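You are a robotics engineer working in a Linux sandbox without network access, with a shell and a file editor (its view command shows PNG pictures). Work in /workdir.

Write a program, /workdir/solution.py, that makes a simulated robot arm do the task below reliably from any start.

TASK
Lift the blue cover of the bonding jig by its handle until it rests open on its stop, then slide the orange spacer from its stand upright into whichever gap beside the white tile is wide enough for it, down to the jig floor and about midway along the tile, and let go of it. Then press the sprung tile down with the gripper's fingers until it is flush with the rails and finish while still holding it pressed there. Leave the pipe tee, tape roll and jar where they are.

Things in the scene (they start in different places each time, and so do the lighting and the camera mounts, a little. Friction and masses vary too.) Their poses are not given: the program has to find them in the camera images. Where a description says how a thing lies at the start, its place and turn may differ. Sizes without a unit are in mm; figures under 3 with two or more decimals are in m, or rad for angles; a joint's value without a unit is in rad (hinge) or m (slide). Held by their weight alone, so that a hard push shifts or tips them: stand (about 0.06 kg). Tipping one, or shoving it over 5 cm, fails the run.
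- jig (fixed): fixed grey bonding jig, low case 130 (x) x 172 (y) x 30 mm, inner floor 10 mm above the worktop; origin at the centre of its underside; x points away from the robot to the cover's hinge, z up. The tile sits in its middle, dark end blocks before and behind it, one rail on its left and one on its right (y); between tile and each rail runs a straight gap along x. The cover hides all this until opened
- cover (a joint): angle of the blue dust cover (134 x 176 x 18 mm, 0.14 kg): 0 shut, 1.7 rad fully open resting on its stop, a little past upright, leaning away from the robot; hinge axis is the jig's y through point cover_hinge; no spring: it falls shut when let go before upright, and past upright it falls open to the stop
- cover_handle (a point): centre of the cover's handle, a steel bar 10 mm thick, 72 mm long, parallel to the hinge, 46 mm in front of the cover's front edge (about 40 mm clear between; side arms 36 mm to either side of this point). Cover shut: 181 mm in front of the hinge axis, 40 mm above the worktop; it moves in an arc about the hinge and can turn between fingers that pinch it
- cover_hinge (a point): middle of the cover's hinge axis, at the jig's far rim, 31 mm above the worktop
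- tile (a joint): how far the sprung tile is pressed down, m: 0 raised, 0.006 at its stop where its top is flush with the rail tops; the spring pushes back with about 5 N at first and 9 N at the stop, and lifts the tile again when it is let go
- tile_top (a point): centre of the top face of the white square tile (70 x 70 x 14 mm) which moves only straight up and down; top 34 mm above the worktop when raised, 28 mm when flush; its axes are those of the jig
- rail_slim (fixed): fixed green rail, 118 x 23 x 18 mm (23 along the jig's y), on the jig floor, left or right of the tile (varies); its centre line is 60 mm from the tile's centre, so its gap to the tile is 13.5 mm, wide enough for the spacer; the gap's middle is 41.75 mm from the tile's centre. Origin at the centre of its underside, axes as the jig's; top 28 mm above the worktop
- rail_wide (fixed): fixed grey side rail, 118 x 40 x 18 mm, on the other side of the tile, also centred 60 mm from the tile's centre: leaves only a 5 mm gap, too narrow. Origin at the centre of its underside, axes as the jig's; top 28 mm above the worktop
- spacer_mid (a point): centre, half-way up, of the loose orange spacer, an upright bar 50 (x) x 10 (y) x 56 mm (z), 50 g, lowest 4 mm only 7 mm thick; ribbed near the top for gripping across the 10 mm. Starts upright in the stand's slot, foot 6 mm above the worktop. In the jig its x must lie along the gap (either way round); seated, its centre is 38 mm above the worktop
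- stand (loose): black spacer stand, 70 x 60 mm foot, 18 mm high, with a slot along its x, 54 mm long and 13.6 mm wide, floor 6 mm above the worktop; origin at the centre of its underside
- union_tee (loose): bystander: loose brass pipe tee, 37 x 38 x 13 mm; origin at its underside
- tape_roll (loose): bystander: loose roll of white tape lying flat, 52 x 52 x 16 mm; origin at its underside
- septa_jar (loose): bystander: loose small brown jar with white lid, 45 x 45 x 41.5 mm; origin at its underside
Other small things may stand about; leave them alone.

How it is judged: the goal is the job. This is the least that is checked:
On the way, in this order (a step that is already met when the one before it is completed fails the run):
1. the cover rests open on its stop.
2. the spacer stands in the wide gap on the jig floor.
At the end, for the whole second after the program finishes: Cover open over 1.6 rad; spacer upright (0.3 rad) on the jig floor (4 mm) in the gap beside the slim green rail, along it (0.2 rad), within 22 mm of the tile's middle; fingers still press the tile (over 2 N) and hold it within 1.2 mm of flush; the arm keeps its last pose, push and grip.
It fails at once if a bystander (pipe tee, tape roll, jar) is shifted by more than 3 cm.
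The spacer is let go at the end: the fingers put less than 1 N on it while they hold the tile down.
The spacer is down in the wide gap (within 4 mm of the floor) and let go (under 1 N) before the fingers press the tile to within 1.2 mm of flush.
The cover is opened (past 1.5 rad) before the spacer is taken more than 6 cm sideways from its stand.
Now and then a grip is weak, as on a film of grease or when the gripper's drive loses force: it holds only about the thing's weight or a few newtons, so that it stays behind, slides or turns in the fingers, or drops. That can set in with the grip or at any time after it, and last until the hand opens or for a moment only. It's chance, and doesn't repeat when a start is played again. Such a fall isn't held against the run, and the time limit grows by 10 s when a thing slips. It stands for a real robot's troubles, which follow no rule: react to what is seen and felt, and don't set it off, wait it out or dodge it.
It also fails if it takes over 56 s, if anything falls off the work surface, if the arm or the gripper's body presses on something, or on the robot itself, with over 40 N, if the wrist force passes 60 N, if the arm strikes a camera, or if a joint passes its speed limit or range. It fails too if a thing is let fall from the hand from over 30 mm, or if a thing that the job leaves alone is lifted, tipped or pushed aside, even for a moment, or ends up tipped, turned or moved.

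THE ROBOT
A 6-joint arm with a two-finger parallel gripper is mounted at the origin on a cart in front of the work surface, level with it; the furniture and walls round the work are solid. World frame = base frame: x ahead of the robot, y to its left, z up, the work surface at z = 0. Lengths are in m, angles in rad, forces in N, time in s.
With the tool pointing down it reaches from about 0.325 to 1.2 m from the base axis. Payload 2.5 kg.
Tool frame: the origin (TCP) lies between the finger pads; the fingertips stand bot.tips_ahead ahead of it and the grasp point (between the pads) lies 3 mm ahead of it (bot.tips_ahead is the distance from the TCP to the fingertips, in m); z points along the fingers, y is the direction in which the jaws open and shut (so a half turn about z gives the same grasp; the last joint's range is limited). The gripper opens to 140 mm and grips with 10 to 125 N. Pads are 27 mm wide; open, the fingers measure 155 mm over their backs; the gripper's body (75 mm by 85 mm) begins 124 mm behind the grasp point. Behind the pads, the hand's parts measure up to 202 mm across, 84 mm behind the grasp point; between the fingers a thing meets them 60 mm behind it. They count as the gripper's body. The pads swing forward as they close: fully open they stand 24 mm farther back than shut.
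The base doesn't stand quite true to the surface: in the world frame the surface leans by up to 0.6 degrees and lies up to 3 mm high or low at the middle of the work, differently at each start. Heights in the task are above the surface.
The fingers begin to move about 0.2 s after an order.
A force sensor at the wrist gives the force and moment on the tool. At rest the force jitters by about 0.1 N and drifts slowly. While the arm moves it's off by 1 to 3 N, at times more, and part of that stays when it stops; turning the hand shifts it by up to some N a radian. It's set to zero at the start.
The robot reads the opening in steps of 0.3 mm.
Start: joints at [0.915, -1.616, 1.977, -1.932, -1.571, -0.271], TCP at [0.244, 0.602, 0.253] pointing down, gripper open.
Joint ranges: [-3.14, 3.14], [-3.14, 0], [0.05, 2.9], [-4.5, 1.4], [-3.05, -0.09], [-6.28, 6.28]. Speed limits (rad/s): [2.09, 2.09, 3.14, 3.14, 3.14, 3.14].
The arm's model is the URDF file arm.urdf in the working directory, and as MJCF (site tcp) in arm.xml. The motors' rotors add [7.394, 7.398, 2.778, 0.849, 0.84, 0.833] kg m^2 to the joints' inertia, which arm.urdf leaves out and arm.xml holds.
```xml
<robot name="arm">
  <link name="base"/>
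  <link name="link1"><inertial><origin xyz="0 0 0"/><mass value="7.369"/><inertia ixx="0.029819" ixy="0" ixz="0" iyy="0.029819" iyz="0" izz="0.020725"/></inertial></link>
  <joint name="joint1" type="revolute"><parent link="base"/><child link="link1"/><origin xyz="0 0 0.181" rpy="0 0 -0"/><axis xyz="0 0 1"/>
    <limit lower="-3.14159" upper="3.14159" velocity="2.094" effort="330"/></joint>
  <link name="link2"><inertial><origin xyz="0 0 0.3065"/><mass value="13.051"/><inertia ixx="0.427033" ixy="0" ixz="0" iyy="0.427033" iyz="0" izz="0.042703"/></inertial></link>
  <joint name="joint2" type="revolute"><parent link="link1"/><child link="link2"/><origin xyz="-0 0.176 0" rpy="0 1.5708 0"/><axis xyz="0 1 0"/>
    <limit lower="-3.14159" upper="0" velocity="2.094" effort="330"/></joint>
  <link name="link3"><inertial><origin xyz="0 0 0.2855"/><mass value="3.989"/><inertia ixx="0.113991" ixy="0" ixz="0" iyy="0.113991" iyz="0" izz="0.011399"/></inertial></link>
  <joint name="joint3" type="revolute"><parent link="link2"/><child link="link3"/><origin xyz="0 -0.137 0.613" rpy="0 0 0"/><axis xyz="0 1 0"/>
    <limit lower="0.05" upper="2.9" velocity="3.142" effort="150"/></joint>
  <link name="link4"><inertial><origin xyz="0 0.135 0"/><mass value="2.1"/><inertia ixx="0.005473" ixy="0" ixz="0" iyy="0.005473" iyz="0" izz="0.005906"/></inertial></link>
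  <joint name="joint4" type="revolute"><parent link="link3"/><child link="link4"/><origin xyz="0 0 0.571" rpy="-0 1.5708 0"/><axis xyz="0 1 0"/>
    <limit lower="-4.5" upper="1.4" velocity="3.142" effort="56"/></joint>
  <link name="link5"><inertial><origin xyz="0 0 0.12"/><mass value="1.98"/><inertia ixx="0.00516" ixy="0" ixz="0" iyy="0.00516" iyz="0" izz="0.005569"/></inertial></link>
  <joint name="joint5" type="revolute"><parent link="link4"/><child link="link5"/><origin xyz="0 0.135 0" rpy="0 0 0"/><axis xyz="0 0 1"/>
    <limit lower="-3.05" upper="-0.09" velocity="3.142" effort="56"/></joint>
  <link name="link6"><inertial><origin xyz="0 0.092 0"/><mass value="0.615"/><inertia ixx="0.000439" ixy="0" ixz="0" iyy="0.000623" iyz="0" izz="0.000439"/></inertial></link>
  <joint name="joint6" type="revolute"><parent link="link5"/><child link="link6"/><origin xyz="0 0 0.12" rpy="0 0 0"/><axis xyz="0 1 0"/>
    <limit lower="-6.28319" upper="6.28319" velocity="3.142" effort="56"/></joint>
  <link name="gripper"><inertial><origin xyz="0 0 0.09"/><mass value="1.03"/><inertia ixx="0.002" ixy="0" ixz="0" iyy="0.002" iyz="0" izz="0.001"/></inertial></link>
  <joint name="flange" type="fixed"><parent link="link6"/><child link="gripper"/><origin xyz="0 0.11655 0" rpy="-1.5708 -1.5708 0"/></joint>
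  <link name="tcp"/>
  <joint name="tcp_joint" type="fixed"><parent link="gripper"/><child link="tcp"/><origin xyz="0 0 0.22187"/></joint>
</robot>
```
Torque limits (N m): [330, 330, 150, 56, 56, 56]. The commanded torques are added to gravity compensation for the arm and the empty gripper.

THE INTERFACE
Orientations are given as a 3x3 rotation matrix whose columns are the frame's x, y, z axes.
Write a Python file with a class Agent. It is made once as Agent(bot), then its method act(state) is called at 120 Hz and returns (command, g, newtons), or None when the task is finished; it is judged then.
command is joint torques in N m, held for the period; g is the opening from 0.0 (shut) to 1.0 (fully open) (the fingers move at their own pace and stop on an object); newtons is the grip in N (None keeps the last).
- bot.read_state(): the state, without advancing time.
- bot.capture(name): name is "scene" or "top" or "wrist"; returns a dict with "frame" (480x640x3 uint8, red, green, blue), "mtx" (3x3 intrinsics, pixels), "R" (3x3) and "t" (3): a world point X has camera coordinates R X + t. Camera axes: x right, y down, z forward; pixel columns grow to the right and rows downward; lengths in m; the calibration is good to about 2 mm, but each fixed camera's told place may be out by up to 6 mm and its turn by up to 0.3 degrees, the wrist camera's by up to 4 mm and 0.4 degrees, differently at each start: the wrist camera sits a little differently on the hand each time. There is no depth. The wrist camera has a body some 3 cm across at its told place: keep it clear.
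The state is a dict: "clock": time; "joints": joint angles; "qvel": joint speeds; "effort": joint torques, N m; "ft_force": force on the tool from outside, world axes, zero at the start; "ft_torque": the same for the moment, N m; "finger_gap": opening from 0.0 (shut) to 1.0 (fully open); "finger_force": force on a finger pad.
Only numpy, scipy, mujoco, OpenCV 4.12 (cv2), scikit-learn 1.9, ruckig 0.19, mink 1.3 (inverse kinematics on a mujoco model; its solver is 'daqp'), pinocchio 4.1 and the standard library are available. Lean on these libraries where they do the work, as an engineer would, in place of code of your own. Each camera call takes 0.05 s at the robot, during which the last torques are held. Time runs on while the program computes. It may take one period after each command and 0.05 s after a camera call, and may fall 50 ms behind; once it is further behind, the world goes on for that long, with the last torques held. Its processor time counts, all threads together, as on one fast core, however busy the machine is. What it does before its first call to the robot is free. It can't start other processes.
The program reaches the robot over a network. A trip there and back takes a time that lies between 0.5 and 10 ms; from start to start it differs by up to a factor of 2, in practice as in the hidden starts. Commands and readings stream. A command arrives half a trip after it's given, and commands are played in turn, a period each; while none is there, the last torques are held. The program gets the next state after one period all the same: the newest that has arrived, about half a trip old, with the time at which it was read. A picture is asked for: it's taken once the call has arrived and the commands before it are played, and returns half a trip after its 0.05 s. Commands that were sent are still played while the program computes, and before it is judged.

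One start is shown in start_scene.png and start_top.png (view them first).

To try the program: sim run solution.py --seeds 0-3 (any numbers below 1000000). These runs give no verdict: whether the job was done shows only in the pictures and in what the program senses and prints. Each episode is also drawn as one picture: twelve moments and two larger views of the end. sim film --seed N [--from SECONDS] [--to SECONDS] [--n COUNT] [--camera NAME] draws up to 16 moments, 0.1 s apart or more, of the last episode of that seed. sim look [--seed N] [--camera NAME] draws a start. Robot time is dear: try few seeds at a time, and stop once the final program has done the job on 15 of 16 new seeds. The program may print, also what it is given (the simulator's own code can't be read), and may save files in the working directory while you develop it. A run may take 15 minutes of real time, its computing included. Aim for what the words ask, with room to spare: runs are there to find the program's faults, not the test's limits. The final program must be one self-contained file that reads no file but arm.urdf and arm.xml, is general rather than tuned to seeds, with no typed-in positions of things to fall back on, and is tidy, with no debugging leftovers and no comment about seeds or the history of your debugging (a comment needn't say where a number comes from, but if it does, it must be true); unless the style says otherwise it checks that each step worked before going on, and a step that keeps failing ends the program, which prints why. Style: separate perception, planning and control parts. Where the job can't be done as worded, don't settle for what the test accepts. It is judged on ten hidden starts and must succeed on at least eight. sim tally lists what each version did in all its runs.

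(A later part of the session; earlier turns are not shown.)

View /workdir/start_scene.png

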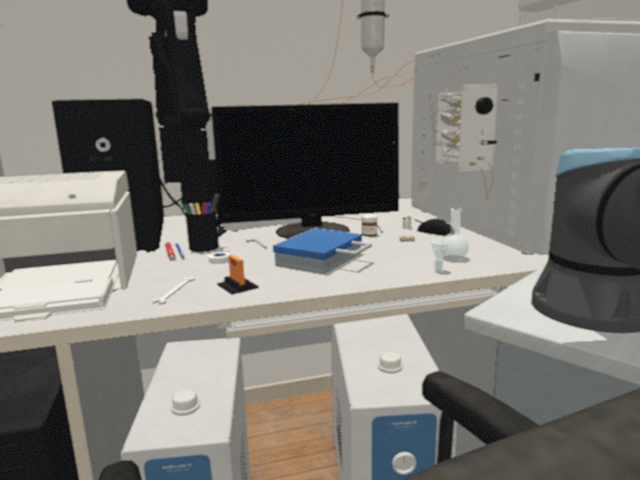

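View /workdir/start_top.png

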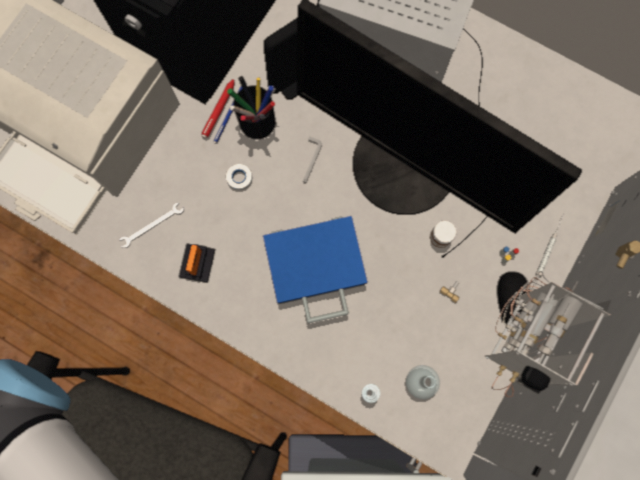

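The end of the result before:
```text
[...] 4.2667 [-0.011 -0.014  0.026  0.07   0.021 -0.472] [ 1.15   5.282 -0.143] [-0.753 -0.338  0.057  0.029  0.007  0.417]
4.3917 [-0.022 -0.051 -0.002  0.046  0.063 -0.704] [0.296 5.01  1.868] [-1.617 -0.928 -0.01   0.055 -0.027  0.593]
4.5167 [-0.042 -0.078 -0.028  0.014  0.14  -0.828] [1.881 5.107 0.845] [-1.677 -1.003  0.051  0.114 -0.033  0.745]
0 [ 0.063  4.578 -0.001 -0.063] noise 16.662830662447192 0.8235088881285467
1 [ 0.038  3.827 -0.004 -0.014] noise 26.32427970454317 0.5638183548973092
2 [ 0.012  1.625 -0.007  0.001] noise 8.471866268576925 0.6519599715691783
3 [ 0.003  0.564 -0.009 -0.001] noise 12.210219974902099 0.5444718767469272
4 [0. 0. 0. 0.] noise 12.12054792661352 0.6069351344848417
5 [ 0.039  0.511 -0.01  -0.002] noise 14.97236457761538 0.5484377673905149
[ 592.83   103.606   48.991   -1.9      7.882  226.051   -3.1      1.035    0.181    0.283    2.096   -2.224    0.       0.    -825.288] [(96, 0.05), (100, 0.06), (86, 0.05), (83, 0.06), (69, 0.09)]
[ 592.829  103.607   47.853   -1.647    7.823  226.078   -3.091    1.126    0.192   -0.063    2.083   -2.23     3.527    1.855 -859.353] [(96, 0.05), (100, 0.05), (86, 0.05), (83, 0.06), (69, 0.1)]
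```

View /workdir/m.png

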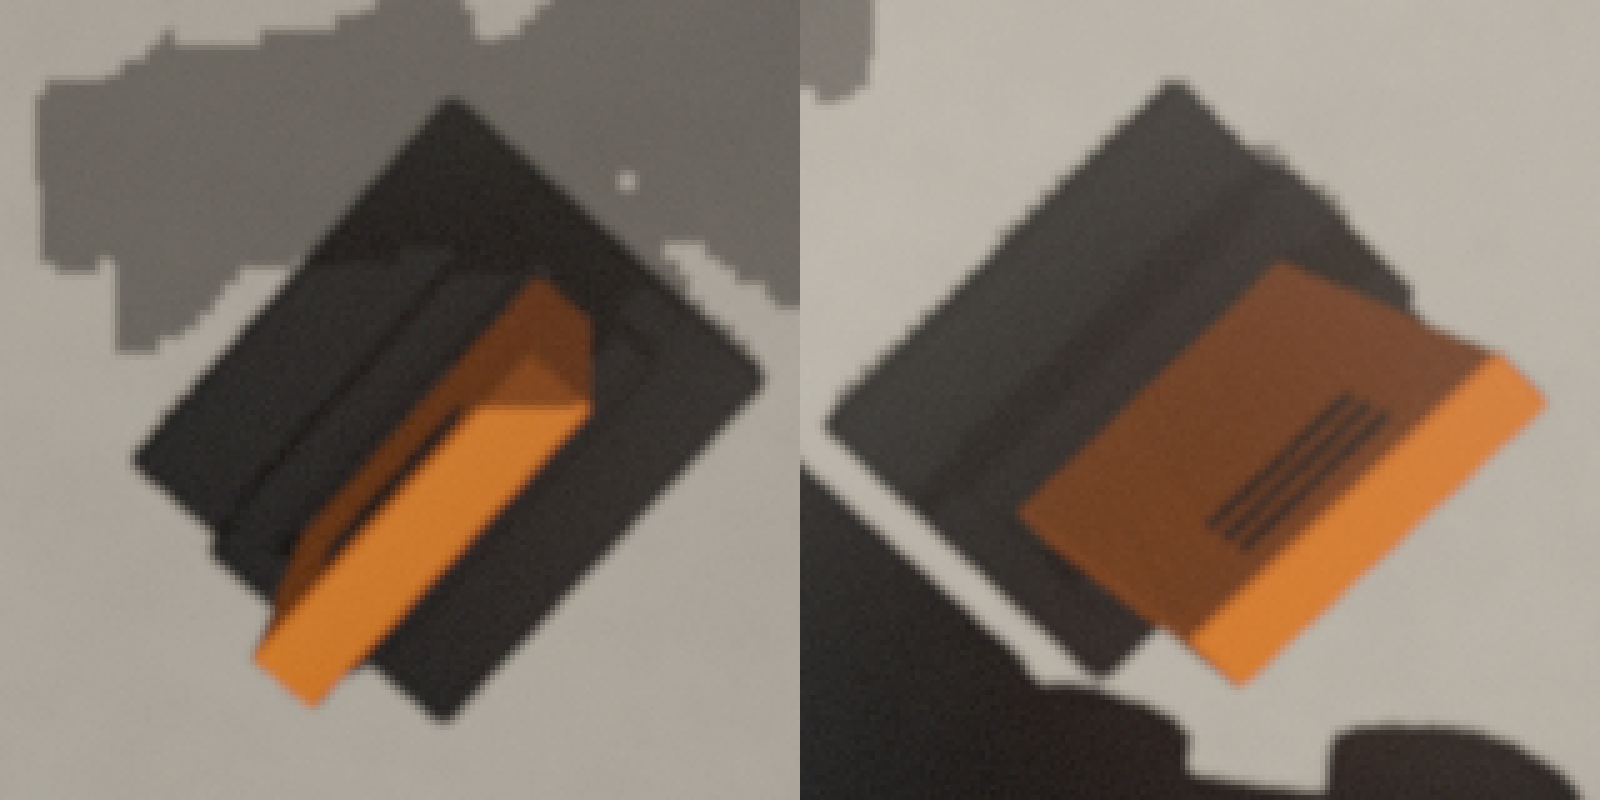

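```bash
cd /workdir; cat > solution.py <<'E'
"""Open the bonding jig, seat the spacer in its wide gap and hold the tile down.

Perception  fits the outlines of known boxes to the camera pictures.
Planning    turns the poses of things into poses of the hand.
Control     tracks the hand's reference with computed torque and feels for contact.
Job         runs the steps, checks each one and repeats it if it failed.

Poses are 4x4 matrices in the world frame; lengths are in m.
"""
from dataclasses import dataclass

import cv2
import mujoco
import numpy as np
from ruckig import InputParameter, Ruckig, Trajectory
from scipy.optimize import least_squares
from scipy.spatial.transform import Rotation

cv2.setNumThreads(1)

# Sizes of things, in the jig's frame unless named otherwise.
COVER_SIZE = np.array([0.134, 0.176, 0.018])
COVER_CENTRE = np.array([0.0, 0.0, 0.040])
COVER_STOP = 1.7
HINGE = np.array([0.068, 0.0, 0.031])
HANDLE = np.array([HINGE[0] - 0.181, 0.0, 0.040])
HANDLE_THICKNESS = 0.010
JIG_FLOOR = 0.010
RAIL_TOP = 0.028
RAIL_OFFSET = 0.060
GAP_OFFSET = 0.04175
TILE_TOP = 0.034
TILE_TRAVEL = 0.006
SPACER_SIZE = np.array([0.050, 0.010, 0.056])
SPACER_HALF = SPACER_SIZE[2] / 2
STAND_FLOOR = 0.006
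STAND_TOP = 0.018

# The robot.
PERIOD = 1 / 120
FULL_OPENING = 0.140
GRASP_AHEAD = 0.003
PAD_WIDTH = 0.027


class StepFailed(Exception):
    """A step did not work; the message says why."""


def shift(x=0.0, y=0.0, z=0.0):
    pose = np.eye(4)
    pose[:3, 3] = x, y, z
    return pose


def turn(x=0.0, y=0.0, z=0.0):
    """The rotation with this rotation vector."""
    pose = np.eye(4)
    pose[:3, :3] = cv2.Rodrigues(np.array([x, y, z], float))[0]
    return pose


def nudge(six):
    return shift(*six[:3]) @ turn(*six[3:6])


def apply(pose, points):
    return points @ pose[:3, :3].T + pose[:3, 3]


def difference(goal, start):
    """Displacement and rotation vector from start to goal, in world axes."""
    rotation = Rotation.from_matrix(goal[:3, :3] @ start[:3, :3].T)
    return np.r_[goal[:3, 3] - start[:3, 3], rotation.as_rotvec()]


def displaced(pose, six):
    """The pose moved by a displacement and a rotation vector in world axes."""
    moved = turn(*six[3:]) @ pose
    moved[:3, 3] = pose[:3, 3] + six[:3]
    return moved


def heading(pose):
    return np.arctan2(pose[1, 0], pose[0, 0])


def cover_swing(angle):
    """How the cover moves in the jig's frame when it opens by this angle."""
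    return shift(*HINGE) @ turn(y=angle) @ shift(*-HINGE)


inv = np.linalg.inv


# ---------------------------------------------------------------- perception

@dataclass
class Colour:
    """A range of hue, saturation and value, and RGB weights that rise inside it."""
    low: tuple
    high: tuple
    weights: tuple


BLUE = Colour((100, 110, 35), (122, 255, 255), (-1, 0, 1))
ORANGE = Colour((5, 125, 45), (21, 255, 255), (1, 0, -1))
GREEN = Colour((45, 70, 25), (90, 255, 255), (-0.5, 1, -0.5))


class Box:
    """A box of one colour, centred on its origin."""

    def __init__(self, size, colour):
        signs = np.array([[x, y, z] for x in (-1, 1) for y in (-1, 1) for z in (-1, 1)])
        self.corners = signs * size / 2
        self.colour = colour


COVER = Box(COVER_SIZE, BLUE)
SPACER = Box(SPACER_SIZE, ORANGE)


class View:
    """One picture and the pose of the camera that took it."""

    def __init__(self, name, shot, mounts):
        self.name = name
        self.rgb = shot["frame"]
        self.hsv = cv2.cvtColor(self.rgb, cv2.COLOR_RGB2HSV)
        self.matrix = np.asarray(shot["mtx"])
        self.told = shift(*shot["t"])
        self.told[:3, :3] = shot["R"]
        self.mounts = mounts

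    @property
    def from_world(self):
        return self.mounts[self.name] @ self.told

    def project(self, pose, points):
        pixels = apply(self.from_world @ pose, points) @ self.matrix.T
        return pixels[:, :2] / pixels[:, 2:]

    def on_level(self, pixel, height):
        """Where the ray through a pixel meets a level plane."""
        camera = inv(self.from_world)
        ray = camera[:3, :3] @ np.linalg.solve(self.matrix, [*pixel, 1.0])
        return camera[:3, 3] + ray * (height - camera[2, 3]) / ray[2]

    def mask(self, colour):
        return cv2.inRange(self.hsv, colour.low, colour.high) // 255

    def blobs(self, colour, least_area):
        """The pixels of each connected patch of a colour."""
        count, labels, stats, _ = cv2.connectedComponentsWithStats(self.mask(colour))
        for label in range(1, count):
            left, top, width, height, area = stats[label]
            if area >= least_area:
                rows, columns = np.nonzero(labels[top:top + height, left:left + width] == label)
                yield np.c_[columns + left, rows + top]

    def silhouette(self, box, pose):
        return cv2.convexHull(self.project(pose, box.corners).astype(np.float32))

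    def share(self, box, pose):
        """The part of the box's silhouette that shows the box's colour."""
        inside = np.zeros(self.rgb.shape[:2], np.uint8)
        cv2.fillConvexPoly(inside, np.round(self.silhouette(box, pose)).astype(np.int32), 1)
        return np.count_nonzero(inside & self.mask(box.colour)) / max(1, np.count_nonzero(inside))

    def edges(self, box, pose, reach, dark_occludes):
        """Search across the box's expected outline for its edge, up to reach pixels away.

        Returns points on the box, the pixels where the edge was found and the outline's normals.
        """
        pixels = self.project(pose, box.corners)
        hull = cv2.convexHull(pixels.astype(np.float32), returnPoints=False)[:, 0]
        points, normals = [], []
        for a, b in zip(hull, np.roll(hull, -1)):
            along = pixels[b] - pixels[a]
            length = np.linalg.norm(along)
            if length > 6:
                steps = np.linspace(2.5 / length, 1 - 2.5 / length, int(np.clip(length / 3, 2, 24)))
                points += [box.corners[a] + s * (box.corners[b] - box.corners[a]) for s in steps]
                normals += [np.array([along[1], -along[0]]) / length] * len(steps)
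        points, normals = np.array(points), np.array(normals)
        expected = self.project(pose, points)

        step, flank = 0.5, 5
        offsets = step * np.arange(-round(reach / step) - flank, round(reach / step) + flank + 1)
        grid = (expected[:, None] + offsets[:, None] * normals[:, None]).astype(np.float32)
        rgb = cv2.remap(self.rgb, grid, None, cv2.INTER_LINEAR)
        inside = cv2.inRange(cv2.cvtColor(rgb, cv2.COLOR_RGB2HSV), box.colour.low, box.colour.high) > 0
        strength = rgb @ np.array(box.colour.weights, float)
        in_frame = ((grid > 0) & (grid < np.array(self.rgb.shape[1::-1]) - 1)).all(axis=(1, 2))

        found, where = [], []
        for i in np.flatnonzero(in_frame):
            exits = np.flatnonzero(inside[i, flank:-flank - 1] & ~inside[i, flank + 1:-flank]) + flank
            if len(exits) == 0:
                continue
            k = exits[np.argmin(abs(offsets[exits]))]
            profile = strength[i, k - flank:k + flank + 1]
            contrast = profile[0] - profile[-1]
            if contrast < 15 or (dark_occludes and rgb[i, k + flank].max() < 35):
                continue
            found.append(i)
            where.append(offsets[k - flank] + step * np.trapezoid((profile - profile[-1]) / contrast))
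        return points[found], expected[found] + np.array(where)[:, None] * normals[found], normals[found]


def fit_outline(views, box, place, spread, reaches=(8, 3, 2), hidden=None, dark_occludes=False):
    """Fit parameters so that the box, at place(parameters), has the outline seen in the views.

    The parameters are expected to be zero give or take spread. hidden(points) marks points of the
    box not to be used. Returns the parameters and the share of edge points that agree with them.
    """
    edge_noise = 0.4
    spread = np.asarray(spread, float)
    scaled = np.zeros(len(spread))
    for reach in reaches:
        pose = place(scaled * spread)
        edges = [view.edges(box, pose, reach, dark_occludes) for view in views]
        if hidden:
            edges = [[part[~hidden(edge[0])] for part in edge] for edge in edges]
        count = sum(len(edge[0]) for edge in edges)
        if count < 8:
            return scaled * spread, 0.0

        def misfit(trial):
            pose = place(trial * spread)
            across = [((view.project(pose, points) - pixels) * normals).sum(axis=1)
                      for view, (points, pixels, normals) in zip(views, edges)]
            return np.r_[np.concatenate(across) / edge_noise, trial]

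        result = least_squares(misfit, scaled, loss="soft_l1", ftol=1e-4, max_nfev=15)
        scaled = result.x
    return scaled * spread, float(np.mean(abs(result.fun[:count]) * edge_noise < 1.2))


def match_blob(view, box, blob, height, attitudes):
    """The pose, among the attitudes, whose silhouette overlaps the blob most, and that overlap."""
    outline = cv2.convexHull(blob.astype(np.float32))
    area = cv2.contourArea(outline)
    centre = shift(*view.on_level(blob.mean(axis=0), height))
    best = (0.0, None)
    for attitude in attitudes:
        silhouette = view.silhouette(box, centre @ attitude)
        common = cv2.intersectConvexConvex(outline, silhouette)[0]
        overlap = common / (area + cv2.contourArea(silhouette) - common) * min(1.0, len(blob) / max(area, 1))
        if overlap > best[0]:
            best = (overlap, centre @ attitude)
    return best


class Perception:
    """Finds the jig and the spacer, and corrects the cameras' told mounts by the cover's outline."""

    HEADINGS = [turn(z=angle) for angle in np.radians(np.arange(-90, 90, 4))]

    def __init__(self, bot):
        self.bot = bot
        self.mounts = {name: np.eye(4) for name in ("top", "scene", "wrist")}

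    def capture(self, name):
        return View(name, self.bot.capture(name), self.mounts)

    def spot_jig(self, top):
        """Rough pose of the shut jig."""
        matches = [match_blob(top, COVER, blob, COVER_CENTRE[2], self.HEADINGS)
                   for blob in top.blobs(BLUE, 1500)]
        overlap, pose = max(matches, key=lambda match: match[0], default=(0.0, None))
        if overlap < 0.6:
            raise StepFailed("the blue cover is not in the top picture")
        return pose @ shift(*-COVER_CENTRE)

    def spot_spacer(self, top):
        """Rough pose of the spacer in its black stand."""
        showing = Box(SPACER_SIZE - [0, 0, STAND_TOP - STAND_FLOOR], ORANGE)
        height = (STAND_TOP + STAND_FLOOR + SPACER_SIZE[2]) / 2
        matches = []
        for blob in top.blobs(ORANGE, 60):
            if len(blob) < 1000:
                overlap, pose = match_blob(top, showing, blob, height, self.HEADINGS)
                saturation = np.percentile(top.hsv[blob[:, 1], blob[:, 0], 1], 75) / 255
                matches.append((overlap * saturation, pose))
        score, pose = max(matches, key=lambda match: match[0], default=(0.0, None))
        if score < 0.35:
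            raise StepFailed("the orange spacer is not in the top picture")
        return pose @ shift(z=STAND_FLOOR + SPACER_HALF - height)

    def survey_jig(self, rough, wrist_views, fixed_views):
        """Exact pose of the shut jig; finds the errors of all camera mounts as well."""
        cover = rough @ shift(*COVER_CENTRE)
        x, _ = fit_outline(wrist_views[:1], COVER, lambda x: cover @ shift(x[0], x[1]) @ turn(z=x[2]),
                           [0.02, 0.02, 0.1], reaches=(30, 10), dark_occludes=True)
        cover = cover @ shift(x[0], x[1]) @ turn(z=x[2])

        def place(x):
            self.mounts["wrist"] = nudge(x[6:])
            return cover @ nudge(x)

        spread = [0.01, 0.01, 0.003, 0.007, 0.007, 0.02] + [0.003] * 3 + [0.005] * 3
        x, agreement = fit_outline(wrist_views, COVER, place, spread, (16, 4, 2), dark_occludes=True)
        if agreement < 0.7:
            raise StepFailed("the cover's outline does not fit the wrist pictures")
        cover = place(x)
        for view in fixed_views:
            self._correct_mount(view, cover)
        return cover @ shift(*-COVER_CENTRE)

    def _correct_mount(self, view, cover):
        def place(x):
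            self.mounts[view.name] = nudge(x)
            return cover

        place(fit_outline([view], COVER, place, [0.004] * 3 + [0.003] * 3)[0])

    @staticmethod
    def cover_angle(jig, scene):
        """The cover's angle, given that it lies shut or near its stop."""
        def place(angle):
            return jig @ cover_swing(angle) @ shift(*COVER_CENTRE)

        rest = max((0.0, COVER_STOP), key=lambda angle: scene.share(COVER, place(angle)))
        x, _ = fit_outline([scene], COVER, lambda x: place(rest + x[0]), [0.2], dark_occludes=True)
        return rest + x[0]

    @staticmethod
    def wide_side(jig, view):
        """+1 if the slim green rail is on the jig's left, -1 if on its right."""
        rail = Box(np.array([0.100, 0.018, 0.0]), GREEN)
        shares = {side: view.share(rail, jig @ shift(0, side * RAIL_OFFSET, RAIL_TOP)) for side in (1, -1)}
        side = max(shares, key=shares.get)
        if shares[side] < 0.4 or shares[-side] > 0.2:
            raise StepFailed("the green rail is not to be seen in the jig")
        return side

    @staticmethod
    def standing_spacer(expected, views, buried):
        """Exact pose of a spacer that stands about as expected, its lowest part out of sight."""
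        def hidden(points):
            return points[:, 2] < buried - SPACER_HALF

        def place(x):
            return expected @ nudge(x)

        spread = [0.01, 0.01, 0.002, 0.05, 0.02, 0.15]
        x, agreement = fit_outline(views, SPACER, place, spread, (14, 6, 3, 2), hidden)
        return place(x) if agreement > 0.6 else None

    @staticmethod
    def held_spacer(expected, hand, views):
        """Pose of the spacer between the pads, where it can only slide along them and turn."""
        def place(x):
            return expected @ shift(x[0], 0, x[1]) @ turn(y=x[2])

        def hidden(points):
            local = apply(inv(hand) @ expected, points)
            return (abs(local[:, 0]) < PAD_WIDTH / 2 + 0.004) & (local[:, 2] < 0.03)

        x, agreement = fit_outline(views, SPACER, place, [0.004, 0.01, 0.2], (10, 5, 2), hidden)
        return place(x) if agreement > 0.5 else None


# ------------------------------------------------------------------ planning

class Planner:
    """Poses for the hand, from the poses of the jig and the spacer."""

    DOWN = turn(y=np.pi)        # fingers down, camera on the -x side, jaws along y
    HANDLE_LEAN = 0.45          # the hand leans this far away from the open cover
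    RELEASE_ANGLE = COVER_STOP - 0.02
    GRIP_DEPTH = 0.025          # fingertips below the spacer's top
    CARRY_HEIGHT = TILE_TOP + 0.012

    def __init__(self, tips_ahead):
        self.tips_ahead = tips_ahead

    def tips_at(self, pose):
        """The hand pointing down the pose's z with its fingertips at the origin."""
        return pose @ self.DOWN @ shift(z=-self.tips_ahead)

    def survey_poses(self, jig):
        """Views of the cover from hand poses different enough to show the camera's mount."""
        cover = jig @ shift(*COVER_CENTRE)
        return [cover @ turn(y=-0.40) @ self.DOWN @ shift(z=-0.15),
                cover @ self.DOWN @ shift(z=-0.10),
                cover @ turn(z=-np.pi / 2) @ self.DOWN @ shift(z=-0.10)]

    def on_handle(self, jig, angle):
        """The hand pinching the handle with the cover at this angle."""
        centre = apply(cover_swing(angle), HANDLE)
        lean = turn(y=-self.HANDLE_LEAN * angle / COVER_STOP)
        return jig @ shift(*centre) @ lean @ turn(z=-np.pi / 2) @ self.DOWN @ shift(z=-GRASP_AHEAD)

    def over_jig(self, jig):
        return self.tips_at(jig @ shift(-0.01, 0, 0.13))

    def on_spacer(self, spacer, jig):
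        """The hand upright on the spacer's top, the camera on the robot's side."""
        angle = heading(inv(jig) @ spacer)
        angle = (angle + np.pi / 2) % np.pi - np.pi / 2
        grip = apply(inv(jig) @ spacer, np.array([0, 0, SPACER_HALF - self.GRIP_DEPTH]))
        return self.tips_at(jig @ shift(*grip) @ turn(z=angle))

    @staticmethod
    def seat(jig, side):
        """The spacer's pose on the floor of the wide gap."""
        return jig @ shift(0, side * GAP_OFFSET, JIG_FLOOR + SPACER_HALF)

    def on_tile(self, jig):
        return self.tips_at(jig @ shift(z=TILE_TOP))


def backed_off(hand, distance):
    return hand @ shift(z=-distance)


# ------------------------------------------------------------------- control

class Blocked(StepFailed):
    """The hand met an unexpected force."""


class Arm:
    """Computed-torque tracking of a reference pose. Motions are generators, stepped once a period."""

    BANDWIDTH = 20.0
    DAMPING = np.array([4.6, 3.8, 1.6, 0.55, 0.5, 0.5])     # viscous joint friction, N m s
    TORQUE_LIMIT = np.array([330, 330, 150, 56, 56, 56])
    TURN_RATE, TURN_ACCELERATION = 1.9, 7.0
    FINGER_DELAY = 0.25

    def __init__(self):
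        self.model = mujoco.MjModel.from_xml_path("arm.xml")
        self.model.opt.gravity[:] = 0
        self.data = mujoco.MjData(self.model)
        self.jacobian, self.jacobian_rate = np.zeros((6, 6)), np.zeros((6, 6))
        self.reference = None
        self.velocity, self.acceleration = np.zeros(6), np.zeros(6)
        self.integral, self.steady_torque = np.zeros(6), np.zeros(6)
        self.coasting = False
        self.smooth_force, self.force_zero = np.zeros(3), np.zeros(3)
        self.opening, self.grip_force = FULL_OPENING, 20.0

    def sense(self, state):
        self.clock = state["clock"]
        self.gap = state["finger_gap"] * FULL_OPENING
        self.pad_force = state["finger_force"]
        self.smooth_force += 0.35 * (state["ft_force"] - self.smooth_force)
        self.data.qpos[:], self.data.qvel[:] = state["joints"], state["qvel"]
        mujoco.mj_forward(self.model, self.data)
        tcp = self.data.site("tcp")
        self.pose = shift(*tcp.xpos)
        self.pose[:3, :3] = tcp.xmat.reshape(3, 3)
        mujoco.mj_jacSite(self.model, self.data, self.jacobian[:3], self.jacobian[3:], tcp.id)
        mujoco.mj_jacDot(self.model, self.data, self.jacobian_rate[:3], self.jacobian_rate[3:],
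                         tcp.xpos, self.model.site_bodyid[tcp.id])
        if self.reference is None:
            self.reference = self.pose.copy()

    @property
    def force(self):
        return self.smooth_force - self.force_zero

    def tare(self):
        self.force_zero = self.smooth_force.copy()

    def command(self):
        torque = self.steady_torque if self.coasting else self._servo()
        return torque, self.opening / FULL_OPENING, self.grip_force

    def _servo(self):
        to_joints = inv(self.jacobian)
        error = to_joints @ difference(self.reference, self.pose)
        speed = to_joints @ self.velocity
        w = self.BANDWIDTH
        self.integral += 4 * w * w * error * PERIOD
        acceleration = (to_joints @ (self.acceleration - self.jacobian_rate @ speed)
                        + w * w * error + 1.7 * w * (speed - self.data.qvel) + self.integral)
        torque = np.zeros(6)
        mujoco.mj_mulM(self.model, self.data, torque, acceleration)
        torque += self.data.qfrc_bias + self.DAMPING * speed
        torque = np.clip(torque, -self.TORQUE_LIMIT, self.TORQUE_LIMIT)
        self.steady_torque += 0.12 * (torque - self.steady_torque)
        return torque

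    def wait(self, seconds):
        end = self.clock + seconds
        while self.clock < end:
            yield

    def settle(self, seconds=0.25):
        """Come to rest and send a torque that is safe to hold through a camera call."""
        yield from self.wait(seconds)
        self.coasting = True
        yield
        self.coasting = False

    def resume(self):
        """Let the readings catch up after a camera call or a long computation."""
        yield
        yield

    def follow(self, path, speed, acceleration, stop=None, force_limit=20.0):
        """Move along path(s), s from 0 to 1. Returns whether stop() cut the move short."""
        yield from self.resume()
        rates = np.array([difference(path(s + 0.01), path(s)) / 0.01 for s in (0, 0.5, 0.99)])
        length = max(np.linalg.norm(rates[:, :3], axis=1).max(), 1e-4)
        angle = max(np.linalg.norm(rates[:, 3:], axis=1).max(), 1e-3)
        limits = InputParameter(1)
        limits.current_position, limits.target_position = [0.0], [1.0]
        limits.max_velocity = [min(speed / length, self.TURN_RATE / angle)]
        limits.max_acceleration = [min(acceleration / length, self.TURN_ACCELERATION / angle)]
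        limits.max_jerk = [limits.max_acceleration[0] / 0.12]
        timing = Trajectory(1)
        Ruckig(1).calculate(limits, timing)

        start, force_before, h = self.clock, self.smooth_force.copy(), 1e-3
        stopped = False
        while self.clock - start < timing.duration:
            (s,), (rate,), (push,) = timing.at_time(self.clock - start)
            self.reference = path(s)
            ahead, behind = difference(path(s + h), self.reference), difference(path(s - h), self.reference)
            tangent = (ahead - behind) / (2 * h)
            self.velocity = tangent * rate
            self.acceleration = tangent * push + (ahead + behind) / h**2 * rate**2
            yield
            if np.linalg.norm(self.smooth_force - force_before) > force_limit:
                yield from self._brake()
                raise Blocked("the hand ran into something")
            if stop and stop():
                stopped = True
                break
        else:
            self.reference = path(1.0)
        yield from self._brake()
        return stopped

    def _brake(self):
        while np.linalg.norm(self.velocity[:3]) > 0.03 or np.linalg.norm(self.velocity[3:]) > 0.1:
            self.acceleration = -25 * self.velocity
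            self.velocity = self.velocity + self.acceleration * PERIOD
            self.reference = displaced(self.reference, self.velocity * PERIOD)
            yield
        self.velocity, self.acceleration = np.zeros(6), np.zeros(6)

    def move(self, goal, speed=0.45, acceleration=1.5, stop=None, force_limit=20.0):
        start = self.reference
        span = difference(goal, start)
        return (yield from self.follow(lambda s: displaced(start, s * span), speed, acceleration,
                                       stop, force_limit))

    def touch(self, goal, speed, force):
        """Move toward the goal until this force opposes the hand. Returns whether it did."""
        direction = goal[:3, 3] - self.reference[:3, 3]
        direction /= np.linalg.norm(direction)
        return (yield from self.move(goal, speed, 0.4, lambda: -self.force @ direction > force))

    def press(self, force, seconds, reach):
        """Push along the fingers with a steady force, advancing no more than reach."""
        start, advance, end = self.reference, 0.0, self.clock + seconds
        while self.clock < end:
            rate = np.clip(0.0012 * (force + self.force @ start[:3, 2]), -0.012, 0.012)
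            advance = min(advance + rate * PERIOD, reach)
            self.reference = start @ shift(z=advance)
            yield

    def set_fingers(self, opening, force=None):
        self.opening = opening
        self.grip_force = force or self.grip_force

    def fingers_done(self):
        """Wait until the fingers have reached their opening or stopped on something."""
        since, gap = self.clock + self.FINGER_DELAY, self.gap
        while abs(self.gap - self.opening) > 0.001 and self.clock < since + 0.1:
            if abs(self.gap - gap) > 0.0005:
                since, gap = self.clock, self.gap
            yield

    def grip(self, width, force):
        """Close the fingers. Returns whether they hold something of this width."""
        self.set_fingers(0.0, force)
        yield from self.fingers_done()
        return self.holds(width)

    def holds(self, width):
        return abs(self.gap - width) < 0.004

    def release(self, opening):
        self.set_fingers(opening)
        yield from self.fingers_done()


# ----------------------------------------------------------------------- job

class Job:
    """The steps of the task, each checked and repeated if it failed."""

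    TRIES = 4
    NARROW = 0.034
    HANDLE_GRIP, SPACER_GRIP, TILE_PUSH = 20.0, 40.0, 15.0

    def __init__(self, bot, arm):
        self.arm = arm
        self.eyes = Perception(bot)
        self.plan = Planner(bot.tips_ahead)

    def run(self):
        yield from self.survey()
        yield from self.repeat(self.open_cover)
        yield from self.repeat(self.seat_spacer)
        yield from self.repeat(self.press_tile)

    def repeat(self, step):
        for _ in range(self.TRIES):
            try:
                return (yield from step())
            except StepFailed as failure:
                reason = f"{step.__name__}: {failure}"
                print(f"{self.arm.clock:.1f} s, {reason}")
        raise StepFailed(reason)

    def look(self, *cameras):
        yield from self.arm.settle()
        return [self.eyes.capture(camera) for camera in cameras]

    def survey(self):
        fixed_views = [self.eyes.capture("top"), self.eyes.capture("scene")]
        rough = self.eyes.spot_jig(fixed_views[0])
        wrist_views = []
        for pose in self.plan.survey_poses(rough):
            yield from self.arm.move(pose)
            wrist_views += yield from self.look("wrist")
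        self.jig = self.eyes.survey_jig(rough, wrist_views, fixed_views)
        self.spacer = self.eyes.spot_spacer(fixed_views[0])

    def open_cover(self):
        arm, plan, jig = self.arm, self.plan, self.jig
        grasp = plan.on_handle(jig, 0.0)
        arm.set_fingers(self.NARROW)
        yield from arm.move(backed_off(grasp, 0.05))
        yield from arm.fingers_done()
        try:
            yield from arm.move(grasp, 0.15, 0.8, force_limit=10.0)
            if not (yield from arm.grip(HANDLE_THICKNESS, self.HANDLE_GRIP)):
                raise StepFailed("the fingers missed the handle")
            yield from arm.follow(lambda s: plan.on_handle(jig, s * plan.RELEASE_ANGLE), 0.16, 0.4,
                                  stop=lambda: not arm.holds(HANDLE_THICKNESS))
        except StepFailed as failure:
            print(failure)
        yield from arm.release(self.NARROW)
        yield from arm.move(backed_off(arm.reference, 0.06))
        yield from arm.move(plan.over_jig(jig))
        yield from arm.release(FULL_OPENING)
        wrist, scene = yield from self.look("wrist", "scene")
        angle = self.eyes.cover_angle(jig, scene)
        if angle < COVER_STOP - 0.08:
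            raise StepFailed(f"the cover is at {angle:.2f} rad, not on its stop")
        self.side = self.eyes.wide_side(jig, wrist)

    def seat_spacer(self):
        arm, plan, jig = self.arm, self.plan, self.jig
        arm.set_fingers(0.06)
        yield from arm.move(backed_off(plan.on_spacer(self.spacer, jig), 0.08))
        views = yield from self.look("wrist", "scene")
        self.spacer = self.eyes.standing_spacer(self.spacer, views, 0.02)
        grasp = plan.on_spacer(self.spacer, jig)
        arm.set_fingers(self.NARROW)
        yield from arm.move(grasp, 0.15, 0.8, force_limit=10.0)
        if not (yield from arm.grip(SPACER_SIZE[1], self.SPACER_GRIP)):
            raise StepFailed("the fingers missed the spacer")
        in_hand = shift(z=plan.tips_ahead + SPACER_HALF - plan.GRIP_DEPTH) @ plan.DOWN
        yield from arm.move(backed_off(grasp, plan.CARRY_HEIGHT - STAND_FLOOR), 0.1, 0.5)
        views = yield from self.look("wrist", "scene")
        self.eyes.held_spacer(arm.pose @ in_hand, arm.pose, views)
        seated = plan.seat(jig, self.side) @ inv(in_hand)
        yield from arm.move(backed_off(seated, plan.CARRY_HEIGHT - JIG_FLOOR), 0.25, 0.7)
        views = yield from self.look("wrist", "scene")
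        self.eyes.held_spacer(arm.pose @ in_hand, arm.pose, views)
        arm.tare()
        if (yield from arm.touch(backed_off(seated, 0.004), 0.03, 4.0)):
            print("early")
        print((yield from arm.touch(backed_off(seated, -0.003), 0.008, 3.0)), (inv(seated) @ arm.pose)[:3, 3])
        yield from arm.release(0.026)
        yield from arm.move(backed_off(seated, 0.06), 0.2, 1.0)
        views = yield from self.look("wrist", "scene")
        self.eyes.standing_spacer(plan.seat(jig, self.side), views, 0.03)

    def press_tile(self):
        arm = self.arm
        contact = self.plan.on_tile(self.jig)
        arm.set_fingers(0.0, 40.0)
        yield from arm.move(backed_off(contact, 0.045))
        yield from arm.fingers_done()
        yield from arm.move(backed_off(contact, 0.005), 0.15, 0.8, force_limit=8.0)
        yield from arm.wait(0.15)
        arm.tare()
        if not (yield from arm.touch(backed_off(contact, -0.005), 0.01, 2.5)):
            raise StepFailed("the fingers did not meet the tile")
        touched = arm.pose
        yield from arm.press(self.TILE_PUSH, 2.0, TILE_TRAVEL + 0.004)
        print((inv(contact) @ touched)[:3, 3], (inv(touched) @ arm.pose)[:3, 3], arm.force)


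class Agent:
    def __init__(self, bot):
        self.arm = Arm()
        self.steps = Job(bot, self.arm).run()

    def act(self, state):
        self.arm.sense(state)
        try:
            next(self.steps)
        except StopIteration:
            print(f"Done after {self.arm.clock:.1f} s.")
            return None
        except StepFailed as failure:
            print(f"Giving up: {failure}")
            return None
        return self.arm.command()
E
cat > devtail.py <<'E'

# ---- development logging
import pickle, time, os, traceback
np.set_printoptions(precision=4, suppress=True, linewidth=170)
_A=Agent; _L=[]; _P=[]; _S={}
def _wrap(name):
    f=Perception.__dict__.get(name)
    if f is None: return
    st=isinstance(f,staticmethod); g=f.__func__ if st else f
    def w(*a,**k):
        t=time.process_time(); r=g(*a,**k); o=r
        if isinstance(r,np.ndarray) and r.shape==(4,4):
            if name in('held_spacer','standing_spacer'):
                e=a[0 if st else 1]; o=difference(inv(e)@r,np.eye(4))*1e3
            else: o=difference(r,np.eye(4))*1e3
            o=np.round(o,1)
        print(f"  [{_S['arm'].clock:.1f}] {name} {o} agree {_S.get('ag',0):.2f} cpu {time.process_time()-t:.2f}")
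        _S.setdefault('res',[]).append((name,len(_P),r)); return r
    setattr(Perception,name,staticmethod(w) if st else w)
for n in 'survey_jig spot_spacer cover_angle wide_side standing_spacer held_spacer loose_spacer'.split(): _wrap(n)
_fo=fit_outline
def fit_outline(*a,**k):
    r=_fo(*a,**k); _S['ag']=r[1]; return r
_cap=Perception.capture
def _c(self,name):
    shot=self.bot.capture(name); _P.append((name,shot,_S['arm'].pose.copy(),_S['arm'].clock)); _S['m']=self.mounts
    return View(name,shot,self.mounts)
Perception.capture=_c
class Agent(_A):
    def __init__(s,bot):
        super().__init__(bot); _S['arm']=s.arm
    def act(s,st):
        try: r=super().act(st)
        except Exception: traceback.print_exc(); print(traceback.format_exc()); r=None
        a=s.arm
        _L.append(np.r_[a.clock,a.pose[:3,3],difference(a.reference,a.pose)[:3],st['ft_force'],a.gap,a.pad_force,st['joints']])
        if r is None:
            n=len(os.listdir('d')); pickle.dump((np.array(_L),_P,_S.get('res'),_S['m']),open(f'd/r{n}.pkl','wb')); print('log',n)
        return r
E
cat > dev.sh <<'E'
cat solution.py $2 devtail.py > dev.py; sim run dev.py --seeds $1
E
sh dev.sh 1
```

```text
seed 1: ran (30.77 s, 0.07 s of it while the program computed)
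  peaks (forces smoothed over 0.04 s; joint_speed as a share of its limit): {'wrist_N': 33.81, 'joint_speed': 0.93}
  printed:
      [4.6] survey_jig [592.4 103.3  -0.5  -6.5  16.2 230.2] agree 0.98 cpu 0.14
      [4.6] spot_spacer [ 559.3  293.4   34.     0.     0.  -663.2] agree 0.98 cpu 0.01
    the hand ran into something
      [10.4] cover_angle -6.860269560468177e-05 agree 0.98 cpu 0.01
    10.4 s, open_cover: the cover is at -0.00 rad, not on its stop
    the hand ran into something
      [16.7] cover_angle -0.00033936877036321706 agree 0.98 cpu 0.01
    16.7 s, open_cover: the cover is at -0.00 rad, not on its stop
    the hand ran into something
      [23.1] cover_angle -0.0007121723428839422 agree 0.98 cpu 0.02
    23.1 s, open_cover: the cover is at -0.00 rad, not on its stop
    the hand ran into something
      [29.4] cover_angle -0.0006417161934796832 agree 0.98 cpu 0.02
    29.4 s, open_cover: the cover is at -0.00 rad, not on its stop
    Giving up: open_cover: the cover is at -0.00 rad, not on its stop
    log 2
seed 1 drawn, picture: /workdir/pics/film_3_1.png
1 run
```

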